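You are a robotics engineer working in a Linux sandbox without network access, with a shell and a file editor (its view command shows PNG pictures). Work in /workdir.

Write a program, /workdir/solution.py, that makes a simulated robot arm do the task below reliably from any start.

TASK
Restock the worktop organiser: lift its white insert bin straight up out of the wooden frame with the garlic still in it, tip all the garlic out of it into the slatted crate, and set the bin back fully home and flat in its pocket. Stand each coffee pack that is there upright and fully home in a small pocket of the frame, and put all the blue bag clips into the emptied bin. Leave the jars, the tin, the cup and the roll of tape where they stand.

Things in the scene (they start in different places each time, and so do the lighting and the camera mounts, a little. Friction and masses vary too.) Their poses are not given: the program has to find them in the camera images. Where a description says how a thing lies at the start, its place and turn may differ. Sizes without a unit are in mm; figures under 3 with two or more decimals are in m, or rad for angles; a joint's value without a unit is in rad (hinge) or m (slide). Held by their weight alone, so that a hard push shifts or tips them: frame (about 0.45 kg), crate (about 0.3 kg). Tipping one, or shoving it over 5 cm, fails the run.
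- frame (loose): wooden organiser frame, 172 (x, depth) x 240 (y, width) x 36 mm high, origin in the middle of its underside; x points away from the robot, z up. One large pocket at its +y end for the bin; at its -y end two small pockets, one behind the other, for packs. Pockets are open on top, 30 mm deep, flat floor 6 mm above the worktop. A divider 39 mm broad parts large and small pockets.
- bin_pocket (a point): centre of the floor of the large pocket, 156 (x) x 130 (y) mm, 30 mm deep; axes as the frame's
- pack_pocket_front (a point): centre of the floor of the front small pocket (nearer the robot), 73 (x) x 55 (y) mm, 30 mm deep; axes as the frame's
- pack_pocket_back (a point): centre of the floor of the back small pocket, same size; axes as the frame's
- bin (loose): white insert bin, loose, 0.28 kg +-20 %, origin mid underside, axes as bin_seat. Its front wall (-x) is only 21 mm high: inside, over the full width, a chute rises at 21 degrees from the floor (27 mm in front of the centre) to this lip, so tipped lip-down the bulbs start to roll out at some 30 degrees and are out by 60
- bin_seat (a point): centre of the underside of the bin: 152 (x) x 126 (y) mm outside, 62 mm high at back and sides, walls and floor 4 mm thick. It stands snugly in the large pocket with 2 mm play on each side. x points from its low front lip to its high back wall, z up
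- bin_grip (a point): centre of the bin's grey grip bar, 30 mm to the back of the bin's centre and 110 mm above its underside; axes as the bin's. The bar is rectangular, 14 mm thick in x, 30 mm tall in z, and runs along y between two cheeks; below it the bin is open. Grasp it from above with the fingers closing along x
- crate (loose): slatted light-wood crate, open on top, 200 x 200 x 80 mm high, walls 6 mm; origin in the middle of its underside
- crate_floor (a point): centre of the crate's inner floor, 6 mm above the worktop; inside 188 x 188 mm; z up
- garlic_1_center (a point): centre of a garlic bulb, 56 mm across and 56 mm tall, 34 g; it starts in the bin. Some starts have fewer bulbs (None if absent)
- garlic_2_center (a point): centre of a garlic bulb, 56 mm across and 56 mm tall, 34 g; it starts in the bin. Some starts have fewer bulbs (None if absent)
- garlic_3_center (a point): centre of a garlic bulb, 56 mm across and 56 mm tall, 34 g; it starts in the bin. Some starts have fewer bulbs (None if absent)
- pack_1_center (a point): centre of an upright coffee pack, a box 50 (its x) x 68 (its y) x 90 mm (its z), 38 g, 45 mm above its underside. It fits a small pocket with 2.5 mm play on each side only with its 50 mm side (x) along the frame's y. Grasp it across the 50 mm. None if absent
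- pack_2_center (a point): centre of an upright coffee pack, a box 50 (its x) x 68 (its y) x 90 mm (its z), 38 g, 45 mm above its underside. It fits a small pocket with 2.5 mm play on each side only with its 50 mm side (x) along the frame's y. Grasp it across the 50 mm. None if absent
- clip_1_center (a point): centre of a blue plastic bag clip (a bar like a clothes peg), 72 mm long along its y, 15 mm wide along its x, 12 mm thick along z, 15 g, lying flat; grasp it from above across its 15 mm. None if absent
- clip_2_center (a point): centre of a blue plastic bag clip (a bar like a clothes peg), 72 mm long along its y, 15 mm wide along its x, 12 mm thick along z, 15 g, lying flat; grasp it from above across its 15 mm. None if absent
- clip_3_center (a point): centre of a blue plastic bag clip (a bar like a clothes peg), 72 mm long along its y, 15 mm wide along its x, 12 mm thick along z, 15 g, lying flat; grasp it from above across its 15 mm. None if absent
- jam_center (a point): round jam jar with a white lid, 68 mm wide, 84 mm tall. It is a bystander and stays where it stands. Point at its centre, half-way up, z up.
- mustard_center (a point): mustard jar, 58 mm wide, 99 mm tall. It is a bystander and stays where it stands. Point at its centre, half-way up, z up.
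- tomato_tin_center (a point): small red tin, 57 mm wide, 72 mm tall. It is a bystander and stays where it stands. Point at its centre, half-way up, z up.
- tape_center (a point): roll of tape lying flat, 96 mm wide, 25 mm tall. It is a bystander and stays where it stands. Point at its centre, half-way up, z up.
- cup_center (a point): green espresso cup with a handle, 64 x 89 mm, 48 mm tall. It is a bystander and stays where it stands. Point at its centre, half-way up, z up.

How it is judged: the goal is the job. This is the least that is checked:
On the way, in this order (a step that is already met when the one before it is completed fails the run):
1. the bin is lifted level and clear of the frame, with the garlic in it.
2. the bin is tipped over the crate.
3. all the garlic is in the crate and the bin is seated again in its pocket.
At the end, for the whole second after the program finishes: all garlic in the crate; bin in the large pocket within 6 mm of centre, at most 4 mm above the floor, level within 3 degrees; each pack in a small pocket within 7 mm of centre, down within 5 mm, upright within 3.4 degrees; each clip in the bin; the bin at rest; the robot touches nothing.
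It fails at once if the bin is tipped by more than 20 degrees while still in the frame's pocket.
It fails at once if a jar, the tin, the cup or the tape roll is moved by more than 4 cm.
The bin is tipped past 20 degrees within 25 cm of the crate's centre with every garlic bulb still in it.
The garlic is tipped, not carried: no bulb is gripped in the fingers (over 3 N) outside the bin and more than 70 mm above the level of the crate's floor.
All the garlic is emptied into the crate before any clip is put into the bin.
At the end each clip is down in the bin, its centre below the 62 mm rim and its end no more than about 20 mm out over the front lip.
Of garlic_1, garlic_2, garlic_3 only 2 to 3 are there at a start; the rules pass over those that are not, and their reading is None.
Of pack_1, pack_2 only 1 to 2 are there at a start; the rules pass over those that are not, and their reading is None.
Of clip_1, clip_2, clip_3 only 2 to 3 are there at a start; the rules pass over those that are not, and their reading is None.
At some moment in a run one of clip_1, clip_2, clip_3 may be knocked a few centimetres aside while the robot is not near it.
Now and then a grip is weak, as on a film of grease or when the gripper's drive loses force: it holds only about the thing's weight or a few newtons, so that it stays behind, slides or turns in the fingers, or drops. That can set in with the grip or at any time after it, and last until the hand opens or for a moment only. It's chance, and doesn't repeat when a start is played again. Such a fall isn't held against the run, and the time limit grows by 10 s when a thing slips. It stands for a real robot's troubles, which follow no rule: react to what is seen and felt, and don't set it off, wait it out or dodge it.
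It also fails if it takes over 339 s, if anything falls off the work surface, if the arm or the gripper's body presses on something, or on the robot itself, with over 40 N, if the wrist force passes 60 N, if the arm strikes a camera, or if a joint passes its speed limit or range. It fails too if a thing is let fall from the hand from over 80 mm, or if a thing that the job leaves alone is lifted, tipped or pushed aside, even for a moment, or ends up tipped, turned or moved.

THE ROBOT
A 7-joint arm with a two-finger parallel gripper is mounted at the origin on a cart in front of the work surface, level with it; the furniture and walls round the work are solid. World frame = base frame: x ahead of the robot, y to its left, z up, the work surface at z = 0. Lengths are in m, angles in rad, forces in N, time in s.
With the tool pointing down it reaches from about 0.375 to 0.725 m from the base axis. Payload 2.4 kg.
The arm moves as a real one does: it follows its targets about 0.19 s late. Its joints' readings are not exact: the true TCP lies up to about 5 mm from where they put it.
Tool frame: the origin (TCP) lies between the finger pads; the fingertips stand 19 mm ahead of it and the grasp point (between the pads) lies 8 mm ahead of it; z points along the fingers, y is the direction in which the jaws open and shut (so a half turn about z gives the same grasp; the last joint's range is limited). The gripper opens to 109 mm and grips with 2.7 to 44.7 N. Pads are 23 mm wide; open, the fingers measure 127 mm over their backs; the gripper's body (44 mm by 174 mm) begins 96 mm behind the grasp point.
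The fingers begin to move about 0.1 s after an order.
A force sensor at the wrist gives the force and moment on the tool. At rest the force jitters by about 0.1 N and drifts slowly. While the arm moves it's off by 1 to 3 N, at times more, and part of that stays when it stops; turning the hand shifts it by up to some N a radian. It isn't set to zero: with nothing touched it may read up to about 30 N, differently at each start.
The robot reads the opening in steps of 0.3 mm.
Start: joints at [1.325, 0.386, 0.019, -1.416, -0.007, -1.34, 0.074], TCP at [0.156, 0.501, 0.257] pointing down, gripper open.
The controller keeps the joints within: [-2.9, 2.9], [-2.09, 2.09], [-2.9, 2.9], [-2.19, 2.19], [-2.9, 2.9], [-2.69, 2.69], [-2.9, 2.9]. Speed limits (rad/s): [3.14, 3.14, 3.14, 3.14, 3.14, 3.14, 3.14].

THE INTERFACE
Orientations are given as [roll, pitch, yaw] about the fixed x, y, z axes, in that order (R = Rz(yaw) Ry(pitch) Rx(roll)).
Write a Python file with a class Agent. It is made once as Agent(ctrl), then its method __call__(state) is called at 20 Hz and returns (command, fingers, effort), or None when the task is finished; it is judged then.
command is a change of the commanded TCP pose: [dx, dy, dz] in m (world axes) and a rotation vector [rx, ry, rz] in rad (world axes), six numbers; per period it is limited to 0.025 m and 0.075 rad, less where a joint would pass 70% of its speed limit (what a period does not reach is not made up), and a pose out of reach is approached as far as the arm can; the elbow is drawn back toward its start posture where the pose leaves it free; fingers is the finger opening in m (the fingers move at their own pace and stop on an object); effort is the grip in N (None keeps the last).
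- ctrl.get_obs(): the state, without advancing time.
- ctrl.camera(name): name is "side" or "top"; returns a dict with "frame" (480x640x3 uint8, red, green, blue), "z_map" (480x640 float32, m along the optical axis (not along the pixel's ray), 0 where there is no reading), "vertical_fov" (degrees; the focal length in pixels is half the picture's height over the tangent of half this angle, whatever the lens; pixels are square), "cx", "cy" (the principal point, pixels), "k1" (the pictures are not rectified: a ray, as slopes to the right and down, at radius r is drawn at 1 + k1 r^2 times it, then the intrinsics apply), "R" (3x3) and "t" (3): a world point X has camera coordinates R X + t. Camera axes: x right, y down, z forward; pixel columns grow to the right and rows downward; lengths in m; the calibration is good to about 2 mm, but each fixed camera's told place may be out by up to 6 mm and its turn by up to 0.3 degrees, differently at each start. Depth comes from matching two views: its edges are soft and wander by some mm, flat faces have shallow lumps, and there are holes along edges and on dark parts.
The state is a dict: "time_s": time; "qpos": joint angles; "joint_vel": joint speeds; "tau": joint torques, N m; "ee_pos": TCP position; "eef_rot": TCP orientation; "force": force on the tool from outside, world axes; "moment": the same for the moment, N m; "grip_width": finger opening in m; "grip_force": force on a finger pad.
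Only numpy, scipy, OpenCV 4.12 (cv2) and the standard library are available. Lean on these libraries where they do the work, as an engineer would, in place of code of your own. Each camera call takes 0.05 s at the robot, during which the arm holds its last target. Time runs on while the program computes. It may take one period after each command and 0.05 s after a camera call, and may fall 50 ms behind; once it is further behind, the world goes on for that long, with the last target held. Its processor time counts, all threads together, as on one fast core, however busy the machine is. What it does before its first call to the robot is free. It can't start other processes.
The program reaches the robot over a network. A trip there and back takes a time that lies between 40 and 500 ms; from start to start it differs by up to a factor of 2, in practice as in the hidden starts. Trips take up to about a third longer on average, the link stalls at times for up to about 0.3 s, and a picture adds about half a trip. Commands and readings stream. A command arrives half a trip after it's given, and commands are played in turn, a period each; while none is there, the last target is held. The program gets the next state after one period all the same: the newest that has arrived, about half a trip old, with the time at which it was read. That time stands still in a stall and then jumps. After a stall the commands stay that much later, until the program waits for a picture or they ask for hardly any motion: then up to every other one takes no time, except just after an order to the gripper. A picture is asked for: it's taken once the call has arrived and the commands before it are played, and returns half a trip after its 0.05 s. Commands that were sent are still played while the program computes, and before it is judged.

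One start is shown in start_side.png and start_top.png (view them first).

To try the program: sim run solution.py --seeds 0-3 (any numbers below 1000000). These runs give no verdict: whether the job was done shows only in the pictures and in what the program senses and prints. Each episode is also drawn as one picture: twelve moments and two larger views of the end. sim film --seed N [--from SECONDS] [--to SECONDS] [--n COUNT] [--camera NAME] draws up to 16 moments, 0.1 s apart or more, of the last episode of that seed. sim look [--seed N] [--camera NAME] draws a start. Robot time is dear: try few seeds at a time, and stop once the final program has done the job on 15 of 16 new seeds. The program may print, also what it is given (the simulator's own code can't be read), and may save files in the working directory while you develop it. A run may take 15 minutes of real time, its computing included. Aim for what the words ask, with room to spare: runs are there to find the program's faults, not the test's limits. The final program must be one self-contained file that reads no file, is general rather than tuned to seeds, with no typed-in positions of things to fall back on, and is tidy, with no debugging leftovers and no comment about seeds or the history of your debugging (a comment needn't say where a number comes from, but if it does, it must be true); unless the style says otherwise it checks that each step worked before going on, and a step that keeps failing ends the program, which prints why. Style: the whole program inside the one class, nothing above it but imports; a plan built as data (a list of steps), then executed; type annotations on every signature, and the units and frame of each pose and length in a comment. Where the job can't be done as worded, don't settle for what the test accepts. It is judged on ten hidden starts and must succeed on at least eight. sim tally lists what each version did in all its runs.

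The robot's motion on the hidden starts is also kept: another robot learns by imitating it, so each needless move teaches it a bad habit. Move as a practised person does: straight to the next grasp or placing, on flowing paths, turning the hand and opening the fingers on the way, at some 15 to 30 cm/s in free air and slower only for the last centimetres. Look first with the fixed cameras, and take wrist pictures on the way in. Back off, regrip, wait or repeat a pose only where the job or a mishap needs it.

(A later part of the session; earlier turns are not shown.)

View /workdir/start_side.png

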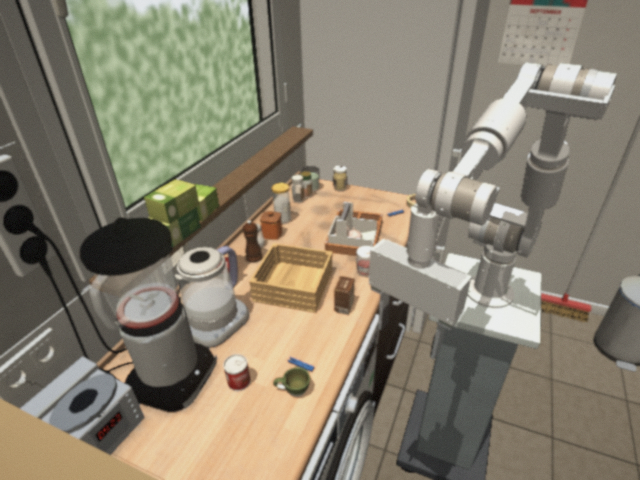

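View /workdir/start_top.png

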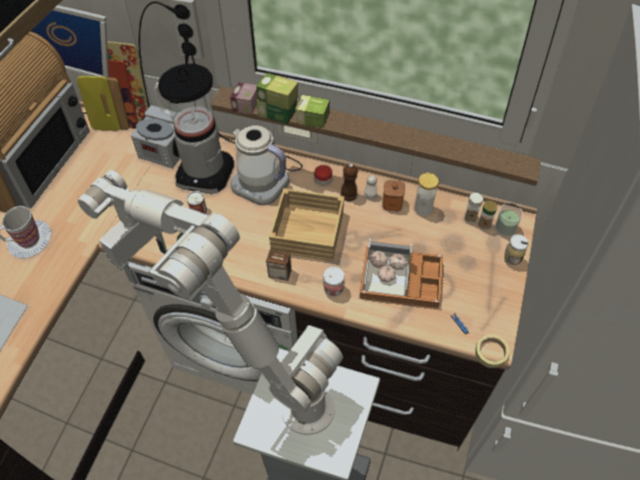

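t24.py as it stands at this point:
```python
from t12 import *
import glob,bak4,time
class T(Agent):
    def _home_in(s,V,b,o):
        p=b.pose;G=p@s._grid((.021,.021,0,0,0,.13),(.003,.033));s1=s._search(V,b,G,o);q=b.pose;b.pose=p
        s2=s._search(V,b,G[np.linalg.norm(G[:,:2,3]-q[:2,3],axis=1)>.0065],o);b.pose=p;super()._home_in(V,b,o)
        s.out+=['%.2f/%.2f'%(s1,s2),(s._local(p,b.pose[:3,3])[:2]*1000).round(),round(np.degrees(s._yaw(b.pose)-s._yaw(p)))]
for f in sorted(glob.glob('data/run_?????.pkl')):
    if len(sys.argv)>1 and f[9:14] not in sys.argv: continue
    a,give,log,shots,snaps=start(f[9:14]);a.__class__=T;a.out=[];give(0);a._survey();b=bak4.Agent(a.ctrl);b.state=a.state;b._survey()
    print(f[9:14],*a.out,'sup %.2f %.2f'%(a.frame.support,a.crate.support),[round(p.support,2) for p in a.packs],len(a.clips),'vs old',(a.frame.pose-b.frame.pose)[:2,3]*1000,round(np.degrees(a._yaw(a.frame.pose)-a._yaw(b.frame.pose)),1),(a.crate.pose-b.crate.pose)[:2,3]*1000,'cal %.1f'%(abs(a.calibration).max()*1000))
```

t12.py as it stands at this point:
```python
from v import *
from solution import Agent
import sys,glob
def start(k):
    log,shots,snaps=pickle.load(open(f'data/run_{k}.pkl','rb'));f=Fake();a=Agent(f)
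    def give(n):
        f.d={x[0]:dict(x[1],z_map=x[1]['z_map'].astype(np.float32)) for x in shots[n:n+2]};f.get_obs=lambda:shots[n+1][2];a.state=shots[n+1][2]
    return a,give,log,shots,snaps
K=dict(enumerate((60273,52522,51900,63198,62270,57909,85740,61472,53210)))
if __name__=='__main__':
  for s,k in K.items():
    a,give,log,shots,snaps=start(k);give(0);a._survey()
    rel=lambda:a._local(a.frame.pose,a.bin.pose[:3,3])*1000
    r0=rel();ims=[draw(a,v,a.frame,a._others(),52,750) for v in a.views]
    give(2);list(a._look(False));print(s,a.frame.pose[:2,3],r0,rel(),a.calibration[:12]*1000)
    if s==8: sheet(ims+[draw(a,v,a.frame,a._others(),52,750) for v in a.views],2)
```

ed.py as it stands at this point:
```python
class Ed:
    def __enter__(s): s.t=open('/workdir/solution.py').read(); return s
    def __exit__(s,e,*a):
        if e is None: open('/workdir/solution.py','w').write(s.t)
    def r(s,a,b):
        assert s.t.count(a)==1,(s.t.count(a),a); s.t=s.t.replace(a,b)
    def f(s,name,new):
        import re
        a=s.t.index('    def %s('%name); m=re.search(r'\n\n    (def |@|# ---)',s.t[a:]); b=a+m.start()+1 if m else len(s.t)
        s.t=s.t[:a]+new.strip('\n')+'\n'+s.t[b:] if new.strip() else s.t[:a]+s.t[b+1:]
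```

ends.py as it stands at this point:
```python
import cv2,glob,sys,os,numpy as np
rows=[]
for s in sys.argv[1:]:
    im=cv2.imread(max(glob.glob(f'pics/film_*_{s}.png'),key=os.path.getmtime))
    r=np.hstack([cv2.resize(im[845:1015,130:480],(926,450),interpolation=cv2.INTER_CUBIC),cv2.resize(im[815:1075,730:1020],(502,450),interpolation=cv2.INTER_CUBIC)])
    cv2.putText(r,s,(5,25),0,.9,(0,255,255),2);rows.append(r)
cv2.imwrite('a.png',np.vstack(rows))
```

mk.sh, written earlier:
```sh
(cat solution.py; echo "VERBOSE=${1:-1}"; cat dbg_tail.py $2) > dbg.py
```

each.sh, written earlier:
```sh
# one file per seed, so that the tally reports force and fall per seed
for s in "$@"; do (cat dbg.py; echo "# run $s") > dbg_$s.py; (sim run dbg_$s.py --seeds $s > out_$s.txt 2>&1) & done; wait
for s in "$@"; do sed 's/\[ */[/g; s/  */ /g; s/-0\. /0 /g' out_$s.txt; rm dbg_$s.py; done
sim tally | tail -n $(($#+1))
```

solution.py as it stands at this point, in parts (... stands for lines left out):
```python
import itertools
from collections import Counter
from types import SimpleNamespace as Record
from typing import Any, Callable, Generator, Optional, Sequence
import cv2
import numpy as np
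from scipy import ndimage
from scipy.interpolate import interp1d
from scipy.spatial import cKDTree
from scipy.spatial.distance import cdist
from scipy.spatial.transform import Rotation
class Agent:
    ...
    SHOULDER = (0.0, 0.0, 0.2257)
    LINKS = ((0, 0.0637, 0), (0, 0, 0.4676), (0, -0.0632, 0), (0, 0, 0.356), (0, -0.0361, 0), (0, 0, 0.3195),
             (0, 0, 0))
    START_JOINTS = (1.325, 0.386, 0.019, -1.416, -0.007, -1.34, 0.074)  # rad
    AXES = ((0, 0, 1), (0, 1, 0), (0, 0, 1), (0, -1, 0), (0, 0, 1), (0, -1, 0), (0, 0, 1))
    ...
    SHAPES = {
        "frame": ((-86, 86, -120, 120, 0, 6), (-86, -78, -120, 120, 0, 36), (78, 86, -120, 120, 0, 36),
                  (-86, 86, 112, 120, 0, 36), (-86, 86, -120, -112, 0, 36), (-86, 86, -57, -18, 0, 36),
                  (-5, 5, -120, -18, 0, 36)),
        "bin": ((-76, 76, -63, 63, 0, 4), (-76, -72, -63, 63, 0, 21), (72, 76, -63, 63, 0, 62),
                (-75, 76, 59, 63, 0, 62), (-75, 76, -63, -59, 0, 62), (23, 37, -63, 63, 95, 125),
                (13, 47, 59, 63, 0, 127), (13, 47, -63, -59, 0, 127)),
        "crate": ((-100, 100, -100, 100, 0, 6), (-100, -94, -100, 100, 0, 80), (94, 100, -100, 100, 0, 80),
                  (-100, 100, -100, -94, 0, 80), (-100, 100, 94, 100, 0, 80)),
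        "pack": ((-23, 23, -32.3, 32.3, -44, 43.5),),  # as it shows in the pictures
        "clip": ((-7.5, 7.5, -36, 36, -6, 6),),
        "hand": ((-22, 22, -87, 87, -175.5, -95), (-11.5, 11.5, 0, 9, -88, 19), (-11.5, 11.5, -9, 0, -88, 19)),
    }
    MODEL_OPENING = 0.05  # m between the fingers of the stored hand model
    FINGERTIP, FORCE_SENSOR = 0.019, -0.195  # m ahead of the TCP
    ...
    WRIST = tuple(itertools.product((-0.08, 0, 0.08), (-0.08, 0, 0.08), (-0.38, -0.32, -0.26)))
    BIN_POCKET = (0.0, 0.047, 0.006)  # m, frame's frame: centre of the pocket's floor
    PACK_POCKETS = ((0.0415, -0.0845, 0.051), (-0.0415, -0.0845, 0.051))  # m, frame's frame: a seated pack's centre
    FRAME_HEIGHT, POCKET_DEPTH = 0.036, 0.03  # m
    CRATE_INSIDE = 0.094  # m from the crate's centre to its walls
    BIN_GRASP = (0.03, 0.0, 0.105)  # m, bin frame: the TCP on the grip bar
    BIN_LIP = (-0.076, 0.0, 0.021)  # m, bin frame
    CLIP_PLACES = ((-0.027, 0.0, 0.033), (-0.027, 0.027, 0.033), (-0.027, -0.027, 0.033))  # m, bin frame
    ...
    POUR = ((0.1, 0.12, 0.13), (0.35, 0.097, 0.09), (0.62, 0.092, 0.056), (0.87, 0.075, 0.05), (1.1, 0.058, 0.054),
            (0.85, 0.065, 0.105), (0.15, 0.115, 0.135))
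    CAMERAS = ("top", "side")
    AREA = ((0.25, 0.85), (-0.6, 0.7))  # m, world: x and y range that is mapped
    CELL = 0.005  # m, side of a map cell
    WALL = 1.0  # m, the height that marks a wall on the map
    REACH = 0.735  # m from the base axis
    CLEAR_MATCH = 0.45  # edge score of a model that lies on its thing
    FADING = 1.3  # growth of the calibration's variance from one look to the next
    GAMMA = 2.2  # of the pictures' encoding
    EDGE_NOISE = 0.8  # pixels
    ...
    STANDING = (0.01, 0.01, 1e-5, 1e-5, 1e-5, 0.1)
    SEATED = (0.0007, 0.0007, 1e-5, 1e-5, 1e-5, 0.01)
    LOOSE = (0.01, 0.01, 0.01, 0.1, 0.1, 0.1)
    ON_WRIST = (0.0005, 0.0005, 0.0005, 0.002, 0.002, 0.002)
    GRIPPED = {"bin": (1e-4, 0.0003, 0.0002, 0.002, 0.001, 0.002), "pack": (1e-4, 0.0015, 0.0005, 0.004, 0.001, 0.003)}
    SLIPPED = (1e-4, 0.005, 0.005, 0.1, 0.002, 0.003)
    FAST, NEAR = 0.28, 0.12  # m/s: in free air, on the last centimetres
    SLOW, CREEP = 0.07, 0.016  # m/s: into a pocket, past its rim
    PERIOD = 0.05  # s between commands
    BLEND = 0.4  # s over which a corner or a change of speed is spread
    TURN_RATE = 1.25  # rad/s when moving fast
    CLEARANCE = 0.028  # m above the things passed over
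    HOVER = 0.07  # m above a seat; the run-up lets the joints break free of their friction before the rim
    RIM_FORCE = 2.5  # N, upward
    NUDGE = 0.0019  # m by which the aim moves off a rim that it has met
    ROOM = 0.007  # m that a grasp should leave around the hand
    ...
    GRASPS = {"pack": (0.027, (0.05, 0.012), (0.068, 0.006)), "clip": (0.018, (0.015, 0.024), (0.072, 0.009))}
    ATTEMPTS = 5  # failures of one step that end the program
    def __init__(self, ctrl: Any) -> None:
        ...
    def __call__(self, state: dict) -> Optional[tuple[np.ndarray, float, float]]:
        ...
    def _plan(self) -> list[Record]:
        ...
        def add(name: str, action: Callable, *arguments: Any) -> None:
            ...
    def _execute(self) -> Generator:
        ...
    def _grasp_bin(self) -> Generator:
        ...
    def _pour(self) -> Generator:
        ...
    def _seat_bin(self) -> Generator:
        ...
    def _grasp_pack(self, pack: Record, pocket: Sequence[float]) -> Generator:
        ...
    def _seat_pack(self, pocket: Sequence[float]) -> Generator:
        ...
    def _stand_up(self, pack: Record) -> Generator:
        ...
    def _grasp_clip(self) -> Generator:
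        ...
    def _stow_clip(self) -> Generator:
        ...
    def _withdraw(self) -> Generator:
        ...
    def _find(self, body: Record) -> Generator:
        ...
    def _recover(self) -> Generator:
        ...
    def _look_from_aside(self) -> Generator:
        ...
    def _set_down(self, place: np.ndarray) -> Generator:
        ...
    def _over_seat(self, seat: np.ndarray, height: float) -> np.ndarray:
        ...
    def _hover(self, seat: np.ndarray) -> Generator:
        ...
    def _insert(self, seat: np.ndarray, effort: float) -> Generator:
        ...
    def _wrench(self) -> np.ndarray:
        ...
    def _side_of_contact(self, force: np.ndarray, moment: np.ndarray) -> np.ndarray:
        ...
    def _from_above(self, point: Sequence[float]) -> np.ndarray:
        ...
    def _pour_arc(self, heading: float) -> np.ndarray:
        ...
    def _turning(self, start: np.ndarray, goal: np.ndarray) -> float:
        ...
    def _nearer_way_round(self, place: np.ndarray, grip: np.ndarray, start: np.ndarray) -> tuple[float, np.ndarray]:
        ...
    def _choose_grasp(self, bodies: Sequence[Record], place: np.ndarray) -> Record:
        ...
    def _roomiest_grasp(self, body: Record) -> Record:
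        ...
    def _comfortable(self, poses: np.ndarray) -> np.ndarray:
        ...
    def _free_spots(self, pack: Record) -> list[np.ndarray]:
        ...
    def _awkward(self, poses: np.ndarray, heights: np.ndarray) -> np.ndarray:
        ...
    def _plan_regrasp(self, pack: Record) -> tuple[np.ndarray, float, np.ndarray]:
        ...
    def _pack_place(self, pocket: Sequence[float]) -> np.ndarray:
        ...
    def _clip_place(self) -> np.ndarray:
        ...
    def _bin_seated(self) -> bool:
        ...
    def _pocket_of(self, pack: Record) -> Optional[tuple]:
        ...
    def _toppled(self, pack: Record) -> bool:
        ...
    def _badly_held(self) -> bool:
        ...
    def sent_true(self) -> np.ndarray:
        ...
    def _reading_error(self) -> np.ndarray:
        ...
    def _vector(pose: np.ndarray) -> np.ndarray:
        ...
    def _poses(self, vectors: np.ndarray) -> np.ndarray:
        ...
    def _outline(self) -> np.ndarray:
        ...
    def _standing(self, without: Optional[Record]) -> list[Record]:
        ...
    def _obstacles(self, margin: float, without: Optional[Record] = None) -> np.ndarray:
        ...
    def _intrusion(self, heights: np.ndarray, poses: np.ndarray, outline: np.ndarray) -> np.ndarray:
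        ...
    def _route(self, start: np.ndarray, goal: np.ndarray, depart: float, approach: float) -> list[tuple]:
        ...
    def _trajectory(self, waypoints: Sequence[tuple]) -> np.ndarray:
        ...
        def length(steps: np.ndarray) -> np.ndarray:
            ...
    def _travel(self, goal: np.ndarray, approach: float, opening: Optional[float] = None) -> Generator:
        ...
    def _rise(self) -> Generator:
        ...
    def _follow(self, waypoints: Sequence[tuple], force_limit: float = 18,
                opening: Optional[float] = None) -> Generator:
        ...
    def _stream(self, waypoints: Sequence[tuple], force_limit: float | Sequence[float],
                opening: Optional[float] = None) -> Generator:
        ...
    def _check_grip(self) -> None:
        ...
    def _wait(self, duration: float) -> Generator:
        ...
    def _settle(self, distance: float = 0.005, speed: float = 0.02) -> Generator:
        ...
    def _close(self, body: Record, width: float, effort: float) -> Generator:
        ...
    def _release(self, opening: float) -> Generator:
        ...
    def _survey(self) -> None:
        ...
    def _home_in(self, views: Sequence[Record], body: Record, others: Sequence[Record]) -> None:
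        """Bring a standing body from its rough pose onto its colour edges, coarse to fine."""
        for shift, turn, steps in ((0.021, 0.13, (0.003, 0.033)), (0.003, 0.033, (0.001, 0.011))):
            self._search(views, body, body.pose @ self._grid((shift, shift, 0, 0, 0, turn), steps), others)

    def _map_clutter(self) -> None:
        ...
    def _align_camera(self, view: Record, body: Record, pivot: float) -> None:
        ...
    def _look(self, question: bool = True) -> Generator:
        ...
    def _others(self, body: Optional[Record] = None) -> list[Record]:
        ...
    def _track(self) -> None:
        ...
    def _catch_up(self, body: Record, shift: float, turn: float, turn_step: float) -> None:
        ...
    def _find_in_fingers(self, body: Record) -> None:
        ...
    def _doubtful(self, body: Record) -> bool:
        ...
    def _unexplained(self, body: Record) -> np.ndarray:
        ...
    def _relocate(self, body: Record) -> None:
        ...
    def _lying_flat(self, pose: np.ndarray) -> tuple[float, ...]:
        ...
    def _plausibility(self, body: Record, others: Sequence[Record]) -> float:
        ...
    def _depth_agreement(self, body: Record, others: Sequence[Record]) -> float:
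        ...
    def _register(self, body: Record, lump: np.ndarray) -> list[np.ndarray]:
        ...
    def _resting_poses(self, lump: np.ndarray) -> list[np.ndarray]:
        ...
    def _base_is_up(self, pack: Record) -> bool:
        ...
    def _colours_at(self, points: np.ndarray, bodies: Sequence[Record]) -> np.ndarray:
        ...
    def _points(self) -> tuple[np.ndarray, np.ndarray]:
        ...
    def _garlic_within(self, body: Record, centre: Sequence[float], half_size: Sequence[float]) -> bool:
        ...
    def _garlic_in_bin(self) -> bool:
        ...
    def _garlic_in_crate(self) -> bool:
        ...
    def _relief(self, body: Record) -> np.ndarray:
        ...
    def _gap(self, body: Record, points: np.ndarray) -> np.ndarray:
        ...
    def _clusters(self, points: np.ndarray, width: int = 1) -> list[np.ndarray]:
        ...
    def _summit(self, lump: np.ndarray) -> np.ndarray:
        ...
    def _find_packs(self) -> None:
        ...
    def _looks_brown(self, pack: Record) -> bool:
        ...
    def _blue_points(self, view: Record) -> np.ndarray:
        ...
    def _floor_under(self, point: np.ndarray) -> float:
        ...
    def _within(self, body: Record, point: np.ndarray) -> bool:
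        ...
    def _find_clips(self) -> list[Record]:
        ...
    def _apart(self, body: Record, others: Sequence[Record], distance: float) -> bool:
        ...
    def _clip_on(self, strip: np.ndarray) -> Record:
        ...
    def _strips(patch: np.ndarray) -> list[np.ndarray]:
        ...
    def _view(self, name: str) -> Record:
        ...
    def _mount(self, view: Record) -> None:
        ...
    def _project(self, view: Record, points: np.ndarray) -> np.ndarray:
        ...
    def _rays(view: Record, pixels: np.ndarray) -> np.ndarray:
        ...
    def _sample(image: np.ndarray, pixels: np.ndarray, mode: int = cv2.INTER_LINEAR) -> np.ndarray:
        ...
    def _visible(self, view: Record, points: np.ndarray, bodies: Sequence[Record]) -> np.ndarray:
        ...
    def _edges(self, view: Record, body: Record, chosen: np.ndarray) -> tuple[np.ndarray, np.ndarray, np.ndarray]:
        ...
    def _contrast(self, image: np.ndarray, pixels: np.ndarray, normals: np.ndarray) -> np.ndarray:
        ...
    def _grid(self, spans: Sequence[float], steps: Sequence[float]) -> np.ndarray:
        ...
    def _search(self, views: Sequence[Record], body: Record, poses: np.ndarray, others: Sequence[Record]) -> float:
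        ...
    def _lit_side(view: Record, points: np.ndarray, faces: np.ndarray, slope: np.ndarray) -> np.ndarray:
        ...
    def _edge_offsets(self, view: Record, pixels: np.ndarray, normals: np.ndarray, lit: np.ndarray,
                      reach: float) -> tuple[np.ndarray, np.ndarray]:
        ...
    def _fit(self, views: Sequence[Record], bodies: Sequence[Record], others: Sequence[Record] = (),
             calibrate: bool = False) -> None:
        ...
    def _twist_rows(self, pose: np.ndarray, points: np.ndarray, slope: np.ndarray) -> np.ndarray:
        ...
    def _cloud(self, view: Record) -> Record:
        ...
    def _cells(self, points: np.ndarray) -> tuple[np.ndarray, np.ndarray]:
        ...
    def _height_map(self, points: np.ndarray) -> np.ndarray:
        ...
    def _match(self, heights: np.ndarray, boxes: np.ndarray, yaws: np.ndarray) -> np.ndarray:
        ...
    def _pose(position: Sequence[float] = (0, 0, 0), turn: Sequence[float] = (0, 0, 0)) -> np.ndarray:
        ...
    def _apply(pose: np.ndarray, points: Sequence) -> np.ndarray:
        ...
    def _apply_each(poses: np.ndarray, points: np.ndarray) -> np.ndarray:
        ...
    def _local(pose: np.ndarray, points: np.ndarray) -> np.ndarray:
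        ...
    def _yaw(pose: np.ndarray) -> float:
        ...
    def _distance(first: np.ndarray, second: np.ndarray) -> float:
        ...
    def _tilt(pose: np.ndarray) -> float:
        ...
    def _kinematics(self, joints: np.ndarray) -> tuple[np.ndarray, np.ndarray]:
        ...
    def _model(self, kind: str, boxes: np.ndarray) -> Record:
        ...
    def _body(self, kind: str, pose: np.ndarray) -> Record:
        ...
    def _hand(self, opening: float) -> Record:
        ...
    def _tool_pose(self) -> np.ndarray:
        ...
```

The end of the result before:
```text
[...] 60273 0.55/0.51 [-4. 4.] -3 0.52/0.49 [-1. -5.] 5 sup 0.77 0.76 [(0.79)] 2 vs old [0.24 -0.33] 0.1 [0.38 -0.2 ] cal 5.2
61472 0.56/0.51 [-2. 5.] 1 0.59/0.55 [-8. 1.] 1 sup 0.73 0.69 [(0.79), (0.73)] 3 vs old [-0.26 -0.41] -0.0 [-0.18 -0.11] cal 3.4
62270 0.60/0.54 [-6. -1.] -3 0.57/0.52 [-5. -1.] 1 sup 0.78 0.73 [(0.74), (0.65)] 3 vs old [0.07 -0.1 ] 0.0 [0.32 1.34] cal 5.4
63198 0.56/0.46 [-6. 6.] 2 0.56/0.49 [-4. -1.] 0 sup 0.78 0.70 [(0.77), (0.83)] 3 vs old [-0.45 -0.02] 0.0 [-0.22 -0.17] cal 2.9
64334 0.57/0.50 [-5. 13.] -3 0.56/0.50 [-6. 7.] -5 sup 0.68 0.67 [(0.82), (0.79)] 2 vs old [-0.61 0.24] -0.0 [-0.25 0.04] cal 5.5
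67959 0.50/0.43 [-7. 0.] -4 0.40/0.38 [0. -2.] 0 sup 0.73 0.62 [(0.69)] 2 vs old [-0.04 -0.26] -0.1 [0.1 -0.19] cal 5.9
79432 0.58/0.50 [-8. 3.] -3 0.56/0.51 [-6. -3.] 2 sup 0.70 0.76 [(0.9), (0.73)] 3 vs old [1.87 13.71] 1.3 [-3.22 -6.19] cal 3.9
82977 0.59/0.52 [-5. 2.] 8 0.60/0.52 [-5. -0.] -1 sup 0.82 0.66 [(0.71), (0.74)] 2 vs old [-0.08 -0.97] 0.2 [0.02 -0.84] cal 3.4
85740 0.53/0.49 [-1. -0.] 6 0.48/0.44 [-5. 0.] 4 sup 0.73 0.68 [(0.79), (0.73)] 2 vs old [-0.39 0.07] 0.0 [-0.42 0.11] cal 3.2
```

```bash
cd /workdir && sed -i 's/((0.021, 0.13, (0.003, 0.033))/((0.021, 0.2, (0.003, 0.033))/' solution.py && sh mk.sh 0 x_cap.py && sim run dbg.py --seeds 200-211 > o.txt; grep survey o.txt | sed 's/\[ */[/g; s/  */ /g; s/-0\. /0 /g'; L=$(grep ' log ' o.txt | awk '{print $2}'); echo $L; sh mk.sh 0; OMP_NUM_THREADS=1 python3 t24.py $L | sed 's/np.float64//g;s/\[ */[/g; s/  */ /g'; cat > t25.py <<'EOF'
from t12 import *
ims=[]
for k in sys.argv[1:]:
    a,give,log,shots,snaps=start(k);give(0);a._survey();row=[]
    for v,(x0,x1,y0,y1) in zip(a.views,((170,530,180,370),(150,400,160,440))):
        s=300/(y1-y0);im=cv2.resize(v.image[y0:y1,x0:x1,::-1].astype(np.uint8),None,fx=s,fy=s,interpolation=cv2.INTER_CUBIC)
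        for b in [a.frame,a.crate]+a.packs+a.clips:
            cv2.polylines(im,[cv2.convexHull(((a._project(v,a._apply(b.pose,b.points))-(x0,y0)+.5)*s).astype(np.int32))],True,(0,255,0) if b.kind!='clip' else (0,0,255))
        row.append(im)
    ims.append(np.hstack(row))
sheet(ims,2)
EOF
python3 t25.py $L
```

View /workdir/a.png

```text
 survey 0.37 frame[547.2 185.8 0. ][0. 0. -7.2]s0.78 crate[495.7 -192.7 0 ][0 0. -2.8]s0.75 pack[413.9 427.5 45. ][0. 0. 66.6]s0.76 pack[545.8 423.1 45. ][0 0 106.5]s0.82 2 clips
 survey 0.36 frame[510.1 122.3 0. ][0 0. 2.1]s0.79 crate[509.7 -169.1 0 ][0. 0. 0.9]s0.75 pack[389.2 347.2 45. ][0 0 97.9]s0.74 pack[564.8 443.8 45. ][0 0. 149.9]s0.74 2 clips
 survey 0.36 frame[594.5 178.1 0. ][0 0. 4.5]s0.76 crate[592. -84. -0.][0. 0 7.5]s0.78 pack[484.3 500.7 45. ][0 0. 136.4]s0.73 pack[521.8 -398.8 45. ][0 0 37.]s0.78 2 clips
 survey 0.36 frame[572.5 201.6 0. ][0. 0 -6.2]s0.79 crate[519.9 -52.4 0 ][0. 0. -1.1]s0.70 pack[506. 461.5 45. ][0 0 49.8]s0.74 2 clips
 survey 0.35 frame[554.8 53.3 0. ][0 0. -6.2]s0.76 crate[581.8 -206.6 0 ][0. 0. -4.9]s0.77 pack[392.1 -224. 45. ][0 0. 80.1]s0.83 2 clips
 survey 0.37 frame[596.7 69.5 0. ][0. 0. -7.5]s0.69 crate[521.3 -181.9 0 ][0 0 -9.3]s0.59 pack[434.5 357.1 45. ][0 0 63.7]s0.71 pack[498.5 -343.2 45. ][0. 0 89.6]s0.65 2 clips
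 survey 0.38 frame[608.9 70.8 0. ][0. 0. -3.8]s0.79 crate[615.4 -209.4 0 ][0 0. 8.2]s0.76 pack[381.4 369.6 45. ][0 0 174.6]s0.74 pack[420.8 -242.3 45. ][0 0. 144.7]s0.85 3 clips
 survey 0.31 frame[549.1 155.6 0. ][0 0. 2.1]s0.79 crate[607.3 -274.5 0 ][0. 0 -4.5]s0.76 pack[416.6 398.8 45. ][0 0. 55.6]s0.72 2 clips
 survey 0.37 frame[595.6 33.4 0. ][0. 0. 1.2]s0.79 crate[550.1 -232.3 0 ][0. 0. 10.]s0.71 pack[379.4 430.2 45. ][0. 0 156.8]s0.79 pack[515.3 -442. 45. ][0 0 174.3]s0.71 2 clips
 survey 0.37 frame[585.7 -95.3 0. ][0. 0. -11.3]s0.72 crate[483.6 171.4 0 ][0 0 4.8]s0.56 pack[379.3 -231.8 45. ][0. 0. 10.7]s0.70 3 clips
 survey 0.38 frame[617.7 -170.2 0. ][0 0. 2.6]s0.73 crate[573.5 83.4 0. ][0. 0. -0.7]s0.71 pack[415.7 396.9 45. ][0. 0. 102.7]s0.71 pack[487.1 -445.6 45. ][0 0. 132.5]s0.80 2 clips
 survey 0.33 frame[553.2 64.1 0. ][0. 0. 3.2]s0.77 crate[570.9 -214.6 0 ][0. 0. 1.4]s0.74 pack[362.1 281.3 45. ][0 0 60.6]s0.80 pack[425.6 -388.6 45. ][0. 0 157.4]s0.77 3 clips
96405 76409 78757 56146 76027 57847 71912 62635 71475 67424 75135 68516
56146 0.52/0.45 [-6. 6.] 1 0.41/0.40 [-4. 4.] -1 sup 0.79 0.70 [(0.73)] 2 vs old [-0.13 -0.06] 0.1 [-0.03 -0.17] cal 4.5
57847 0.35/0.33 [-1. 2.] 0 0.35/0.33 [1. 0.] -2 sup 0.69 0.59 [(0.71), (0.61)] 2 vs old [0. -0.33] -0.1 [-0.06 -0.01] cal 3.6
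62635 0.55/0.48 [-6. 2.] 2 0.51/0.47 [-5. 1.] 3 sup 0.79 0.76 [(0.72)] 2 vs old [0.67 0.06] -0.5 [0.44 0.01] cal 5.0
67424 0.49/0.45 [-11. 1.] -4 0.46/0.40 [-8. -0.] -3 sup 0.71 0.56 [(0.69)] 3 vs old [-0.03 -0.47] 0.1 [0.3 -0.18] cal 5.0
68516 0.51/0.44 [2. -0.] 3 0.42/0.39 [-5. 2.] 1 sup 0.77 0.74 [(0.8), (0.77)] 3 vs old [0.02 -0.45] 0.0 [0.06 -0.41] cal 4.2
71475 0.55/0.53 [-5. 1.] 1 0.53/0.49 [-4. -2.] 3 sup 0.80 0.71 [(0.79), (0.72)] 2 vs old [0.32 -0.17] -0.0 [0.36 0.04] cal 3.5
71912 0.53/0.48 [-2. 3.] 3 0.44/0.42 [1. 4.] 0 sup 0.79 0.76 [(0.74), (0.84)] 3 vs old [0.5 -0.45] -0.1 [0.23 -0.23] cal 3.6
75135 0.52/0.47 [-5. 7.] 3 0.52/0.47 [-8. 2.] 0 sup 0.73 0.71 [(0.71), (0.79)] 2 vs old [-0.71 -0.27] 0.0 [-0.52 -0.03] cal 4.7
76027 0.50/0.50 [0. 0.] 1 0.46/0.43 [-4. 4.] -4 sup 0.76 0.76 [(0.83)] 2 vs old [-0.31 -0.25] 0.0 [-0.24 -0.17] cal 5.4
76409 0.54/0.48 [-8. 7.] 2 0.56/0.51 [-6. 0.] 1 sup 0.78 0.75 [(0.74), (0.74)] 2 vs old [-0.33 0.06] 0.0 [-0.26 -0.2 ] cal 4.5
78757 0.51/0.46 [-2. 0.] 5 0.52/0.47 [-5. 6.] 0 sup 0.76 0.79 [(0.74), (0.78)] 2 vs old [-0.31 -0.31] 0.0 [-1.03 -0.05] cal 6.0
96405 0.58/0.50 [-3. 3.] 1 0.55/0.50 [-1. -1.] -3 sup 0.78 0.75 [(0.76), (0.82)] 2 vs old [-0.19 -0.2 ] 0.1 [-0.1 -0.24] cal 4.8
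```

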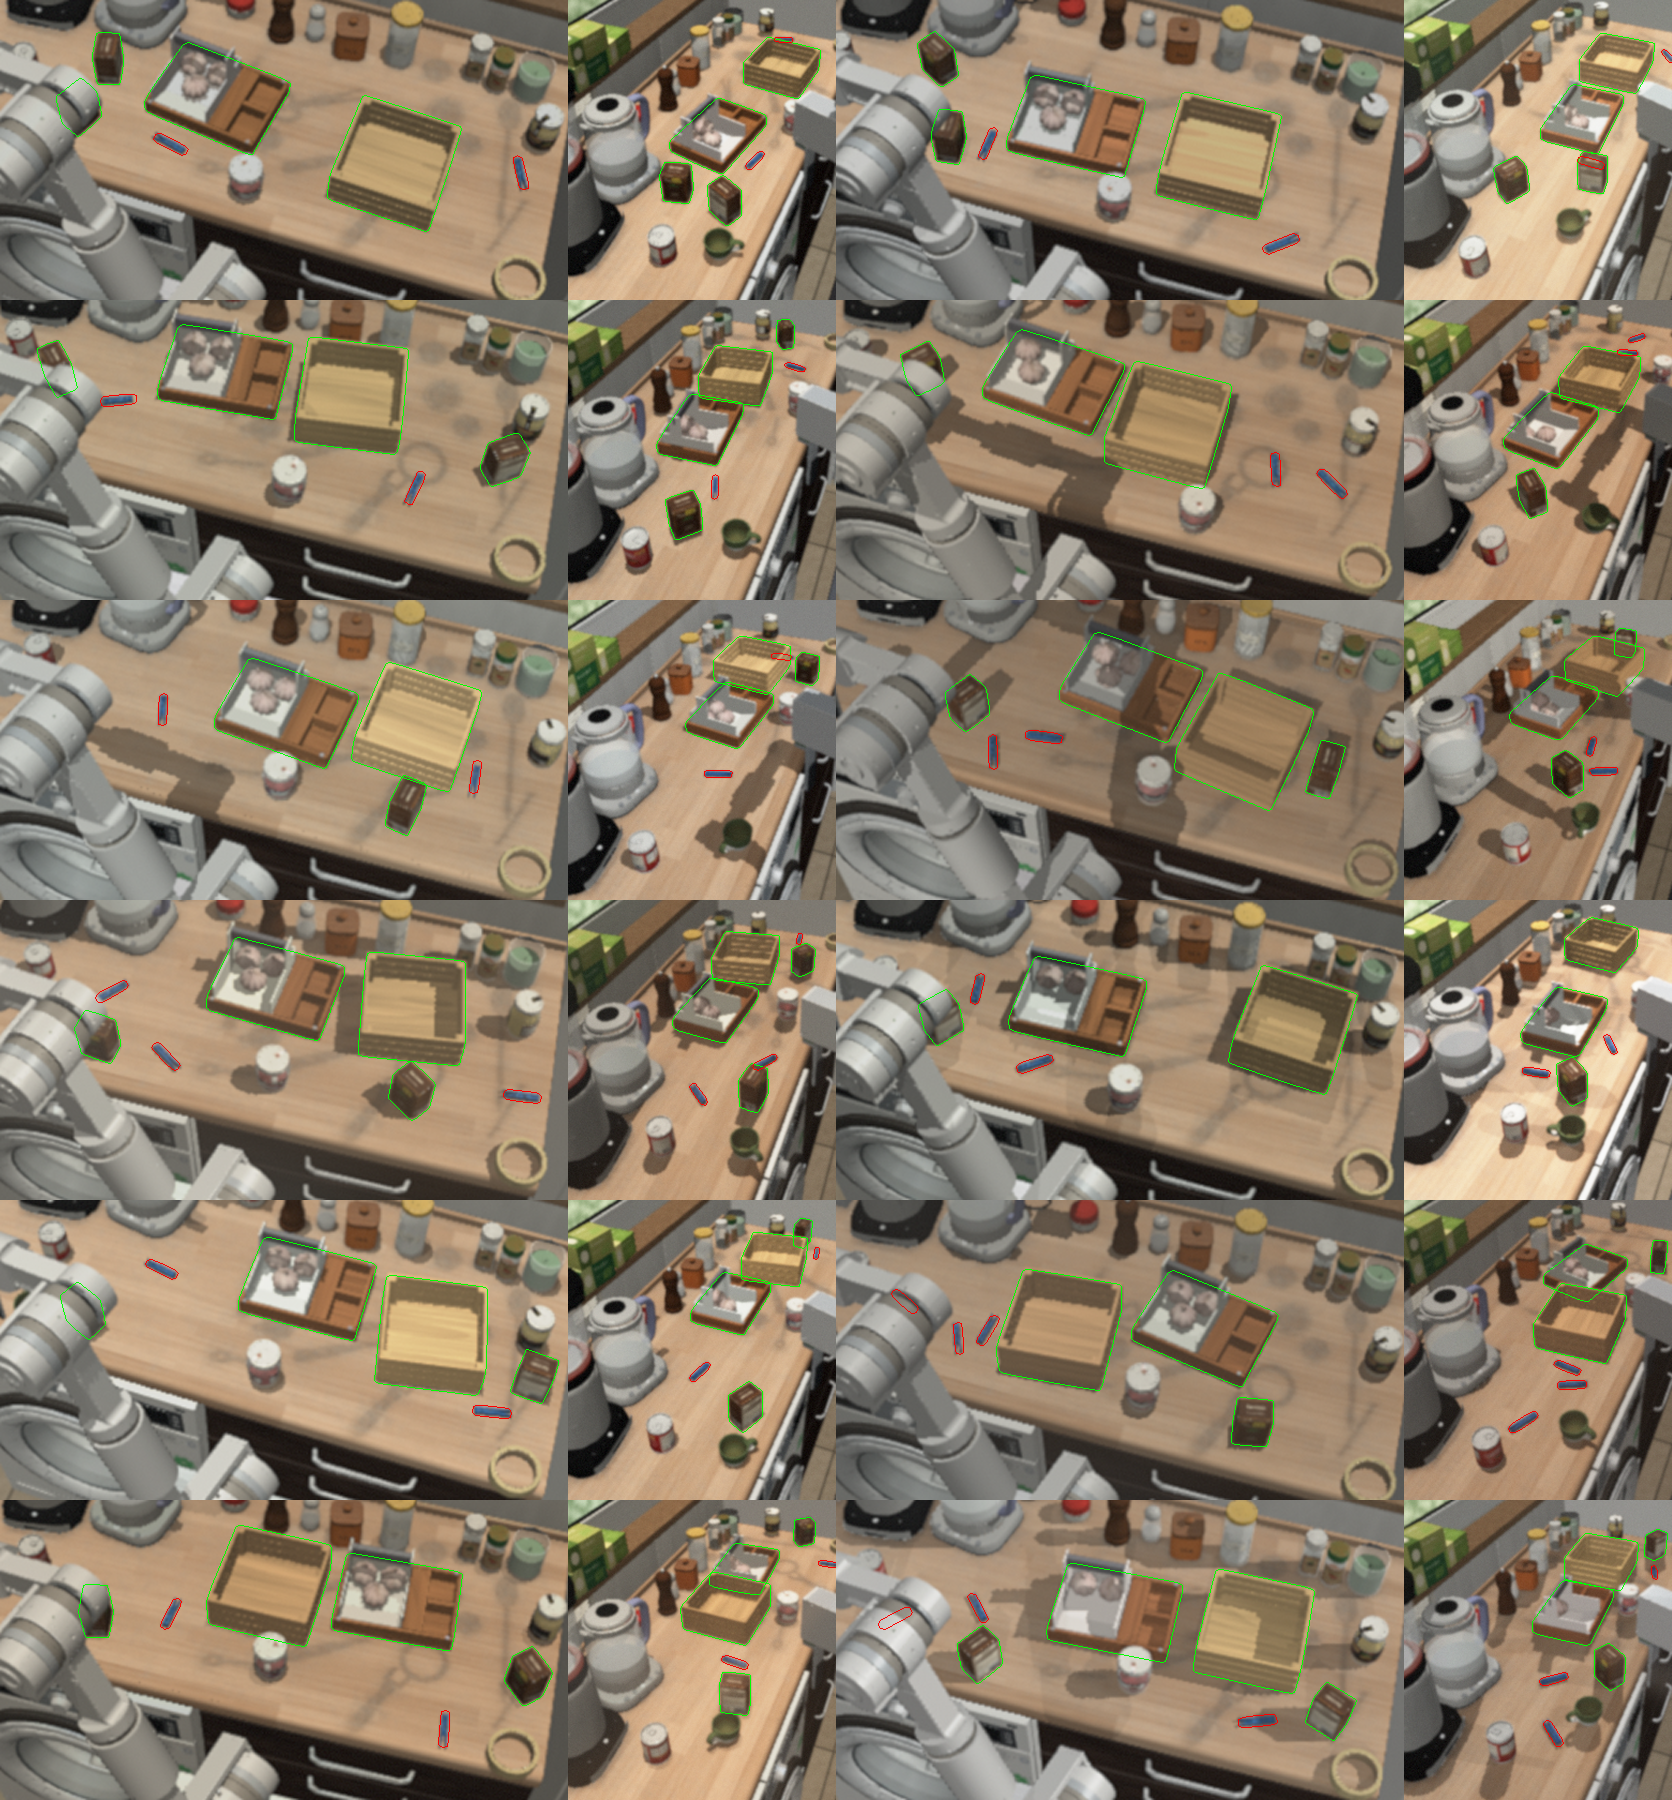

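```bash
cd /workdir && cat > e18.py <<'EOF'
from ed import Ed
with Ed() as e:
    e.f('_home_in','''
    def _home_in(self, views: Sequence[Record], body: Record, others: Sequence[Record]) -> None:
        """Bring a standing body from its rough pose onto its edges; shadows mimic those, so three matches compete."""
        poses, results = body.pose @ self._grid((0.021, 0.021, 0, 0, 0, 0.17), (0.003, 0.033)), []
        for rank in range(3):
            self._search(views, body, poses, others)
            poses = poses[np.linalg.norm((poses - body.pose)[:, :2, 3], axis=1) > 0.007]
            self._search(views, body, body.pose @ self._grid((0.003, 0.003, 0, 0, 0, 0.033), (0.001, 0.011)), others)
            self._fit(views, [body], others)
            results.append((body.support * self._search(views, body, body.pose[None], others), rank, body.pose))
        body.pose = max(results)[2]
''')
    e.r('''        slides = self._grid((0, 0.009, 0.036, 0, 0, 0), (0.003, 1))
''','''        jaws_first = [0, 1, 2, 3, 4, 5] if abs(self.grip[1, 0]) > 0.7 else [1, 0, 2, 4, 3, 5]  # of the body's axes
        slides = self._grid(np.take((0, 0.009, 0.036, 0, 0, 0), jaws_first), (0.003, 1))
''')
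    e.r("self._pose(pivot, (turn, 0, 0))","self._pose(pivot, turn * self.grip[1, :3])")
    e.r('''        body.pose, body.freedom = pose, self.GRIPPED[body.kind] if pose is expected and not self.jams else self.SLIPPED
''','''        freedom = self.GRIPPED[body.kind] if pose is expected and not self.jams else self.SLIPPED
        body.pose, body.freedom = pose, tuple(np.take(freedom, jaws_first))
''')
EOF
python3 e18.py; cat > t24.py <<'EOF'
from t12 import *
import glob,time
class T(Agent):
    def _search(s,V,b,P,o):
        r=super()._search(V,b,P,o)
        if len(P)==1: s.out.append((r*b.support,b.pose))
        return r
for f in sorted(glob.glob('data/run_?????.pkl')):
    a,give,log,shots,snaps=start(f[9:14]);a.__class__=T;a.out=[];give(0);t=time.process_time();a._survey();t=time.process_time()-t
    m=[max([s for s,p in o if a._distance(p,b.pose)>.007]+[0])/max(s for s,p in o) for o,b in((a.out[:3],a.frame),(a.out[3:],a.crate))]
    print(f[9:14],'rival %.2f %.2f'%tuple(m),'sup %.2f %.2f'%(a.frame.support,a.crate.support),len(a.packs),len(a.clips),'%.2f'%t)
EOF
OMP_NUM_THREADS=1 python3 t24.py | paste - - ; cat > x_68.py <<'EOF'
Dbg=Agent
class Agent(Dbg):
    def _roomiest_grasp(s,b):
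        g=super()._roomiest_grasp(b)
        if b.kind=='pack': g.pose=b.pose@s._pose(turn=(0,0,np.pi/2))@s._from_above((0,0,.027));g.width=.068;g.opening=.088
        return g
    def _plan(s): return [p for p in super()._plan() if 'clip' not in p.name and 'withdraw' not in p.name]
EOF
sh mk.sh 1 x_68.py; sh each.sh 100
```

```text
43470 rival 0.00 0.00 sup 0.73 0.72 1 3 0.51	50179 rival 0.00 0.00 sup 0.71 0.66 2 2 0.52
51900 rival 0.00 0.00 sup 0.80 0.66 2 3 0.52	52522 rival 0.00 0.00 sup 0.72 0.62 1 2 0.50
53210 rival 0.00 0.00 sup 0.75 0.76 2 3 0.51	56146 rival 0.00 0.00 sup 0.79 0.70 1 2 0.49
57847 rival 0.00 0.00 sup 0.69 0.59 2 2 0.51	57909 rival 0.00 0.00 sup 0.78 0.65 1 3 0.52
58878 rival 0.00 0.00 sup 0.74 0.80 1 3 0.47	58958 rival 0.00 0.00 sup 0.76 0.73 2 3 0.58
59909 rival 0.00 0.00 sup 0.76 0.75 1 3 0.57	60273 rival 0.39 0.00 sup 0.77 0.76 1 2 0.56
61472 rival 0.00 0.00 sup 0.74 0.71 2 3 0.59	62270 rival 0.00 0.00 sup 0.78 0.73 2 3 0.58
62635 rival 0.00 0.00 sup 0.79 0.76 1 2 0.49	63198 rival 0.00 0.00 sup 0.78 0.71 2 3 0.49
64334 rival 0.00 0.00 sup 0.67 0.67 2 2 0.49	67424 rival 0.00 0.00 sup 0.72 0.59 1 3 0.46
67959 rival 0.00 0.00 sup 0.73 0.62 1 2 0.46	68516 rival 0.00 0.67 sup 0.76 0.73 2 3 0.47
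71475 rival 0.00 0.88 sup 0.80 0.70 2 2 0.48	71912 rival 0.00 0.90 sup 0.80 0.76 2 3 0.49
75135 rival 0.00 0.00 sup 0.73 0.71 2 2 0.52	76027 rival 0.00 0.00 sup 0.77 0.77 1 2 0.49
76409 rival 0.00 0.00 sup 0.79 0.75 2 2 0.49	78757 rival 0.00 0.00 sup 0.78 0.77 2 2 0.48
79432 rival 0.00 0.00 sup 0.69 0.77 2 3 0.48	82977 rival 0.49 0.00 sup 0.83 0.63 2 2 0.48
85740 rival 0.00 0.00 sup 0.72 0.68 2 2 0.49	96405 rival 0.00 0.00 sup 0.78 0.75 2 2 0.47
seed 100: ran (38.61 s, 1.27 s of it while the program computed)
 peaks (forces smoothed over 0.04 s; joint_speed as a share of its limit): {'wrist_N': 8.01, 'joint_speed': 0.33}
 printed:
 survey 0.54 frame[556.5 165.8 0 ][0 0. -10.1]s0.69 crate[611.4 -247.6 0. ][0. 0. 9.6]s0.77 pack[374.9 435.5 45. ][0. 0. 119.5]s0.90 pack[550.1 370.3 45. ][0. 0. 54.6]s0.73 3 clips
 look 4.2 frame[557.2 166.4 0. ][0 0. -10.]s0.74 bin*[-0.2 46.9 6. ][0 0. -0.3]s0.72 pack[375.3 436. 45. ][0. 0. 120.1]s0.78 pack[550.7 370.8 45. ][0. 0. 54.2]s0.71 clips 3 err [0.4 -1.3 -0.4] dgrip 
 close 6.0 bin*[-0.2 46.9 6. ][0 0. -0.3]s0.72 w 13.8 g 40.0 [0.2 0 1.8] tilt 0.00
 look 10.7 frame[556.1 165.2 0. ][0 0. -10.1]s0.64 bin[604.9 -324.9 111.9][0.1 -63.1 -94.4]s0.72 pack[374.6 435.1 45. ][0. 0. 120.2]s0.79 pack[550. 369.7 45. ][0. 0. 54.2]s0.70 clips 3 err [-1.3 -1. 0.4] dgrip [-0.1 0 -0.1]
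 look 15.0 frame[555.8 165.3 0. ][0 0. -10.]s0.70 bin*[-0.4 45.8 76. ][-0.1 0.1 0 ]s0.72 pack[374.6 435.2 45. ][0. 0. 120.2]s0.78 pack[550.2 370. 45. ][0. 0. 54.4]s0.76 clips 3 err [-0.6 -1.3 0.5] dgrip [-0.2 0 0 ]
 insert bin True track [0.2 0.1] w 13.8 F [0.6 0.6 0.9]
 close 21.1 pack[374.6 435.2 45. ][0. 0. 120.2]s0.78 w 67.3 g 20.0 [0.4 0.1 1.3] tilt 0.00
 look 25.0 frame[555.9 165.8 0. ][0 0. -10.]s0.62 bin*[0 47. 6.][0 0.1 -0.2]s0.70 pack*[42.6 -84.3 120.9][-0.1 -0.1 90.1]s0.69 pack[550.7 370.6 45. ][0. 0. 54.7]s0.74 clips 3 err [0. -0.8 0.6] dgrip [0.2 0. -0.4]
 insert pack True track [0.2 -0.1] w 67.3 F [0.7 0.9 0.8]
 close 31.1 pack[550.7 370.6 45. ][0. 0. 54.7]s0.74 w 67.8 g 19.8 [0.7 -0.5 2. ] tilt 0.00
 look 34.2 frame[556.2 166.3 0. ][0. 0. -10.]s0.68 bin*[0. 47. 6.][0 0.1 -0.2]s0.71 pack*[41.5 -84.5 51. ][0. 0. 90.]s0.70 pack*[-40.7 -85.3 121.9][-0.1 0 90. ]s0.55 clips 3 err [1. -0.4 0.8] dgrip [-0.7 0. -0.5]
 insert pack True track [0.2 0 ] w 67.8 F [1.5 0.9 1.1]
 Done: bin emptied and seated, 2 pack(s) seated, 0 of 3 clips laid in the bin and none seen outside it.
 log 79432
seed 100 drawn, picture: /workdir/pics/film_76_100.png
1 run
version 36, dbg_100.py: 1 runs, on seeds 100; peak wrist force 8 N, highest fall 13 mm, largest shift of a thing to be left alone 0 mm
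The program as it stands hasn't run.
```

```bash
cd /workdir && python3 lint.py; md5sum solution.py && sim run solution.py --seeds 300-303 && python3 ends.py 300 301 302 303; sim tally | tail -1
```

View /workdir/a.png

```text
8d8cd06d7190c36cd36ad07f7b0b6ea4  solution.py
seed 300: ran (66.07 s, 1.32 s of it while the program computed)
  peaks (forces smoothed over 0.04 s; joint_speed as a share of its limit): {'wrist_N': 15.08, 'joint_speed': 0.42}
  printed:
    Done: bin emptied and seated, 2 pack(s) seated, 3 of 3 clips laid in the bin and none seen outside it.
seed 301: ran (57.01 s, 1.62 s of it while the program computed)
  peaks (forces smoothed over 0.04 s; joint_speed as a share of its limit): {'wrist_N': 20.14, 'joint_speed': 0.62}
  printed:
    Done: bin emptied and seated, 2 pack(s) seated, 2 of 2 clips laid in the bin and none seen outside it.
seed 302: ran (45.11 s, 1.13 s of it while the program computed)
  peaks (forces smoothed over 0.04 s; joint_speed as a share of its limit): {'wrist_N': 5.56, 'joint_speed': 0.51}
  printed:
    Done: bin emptied and seated, 1 pack(s) seated, 2 of 2 clips laid in the bin and none seen outside it.
seed 303: ran (49.29 s, 1.13 s of it while the program computed)
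  peaks (forces smoothed over 0.04 s; joint_speed as a share of its limit): {'wrist_N': 6.42, 'joint_speed': 0.55}
  printed:
    Done: bin emptied and seated, 1 pack(s) seated, 2 of 2 clips laid in the bin and none seen outside it.
seed 300 drawn, picture: /workdir/pics/film_80_300.png
seed 301 drawn, picture: /workdir/pics/film_80_301.png
seed 302 drawn, picture: /workdir/pics/film_80_302.png
seed 303 drawn, picture: /workdir/pics/film_80_303.png
4 run
version 37, solution.py as it stands: 4 runs, on seeds 300-303; peak wrist force 20 N, highest fall 37 mm, largest shift of a thing to be left alone 0 mm
```

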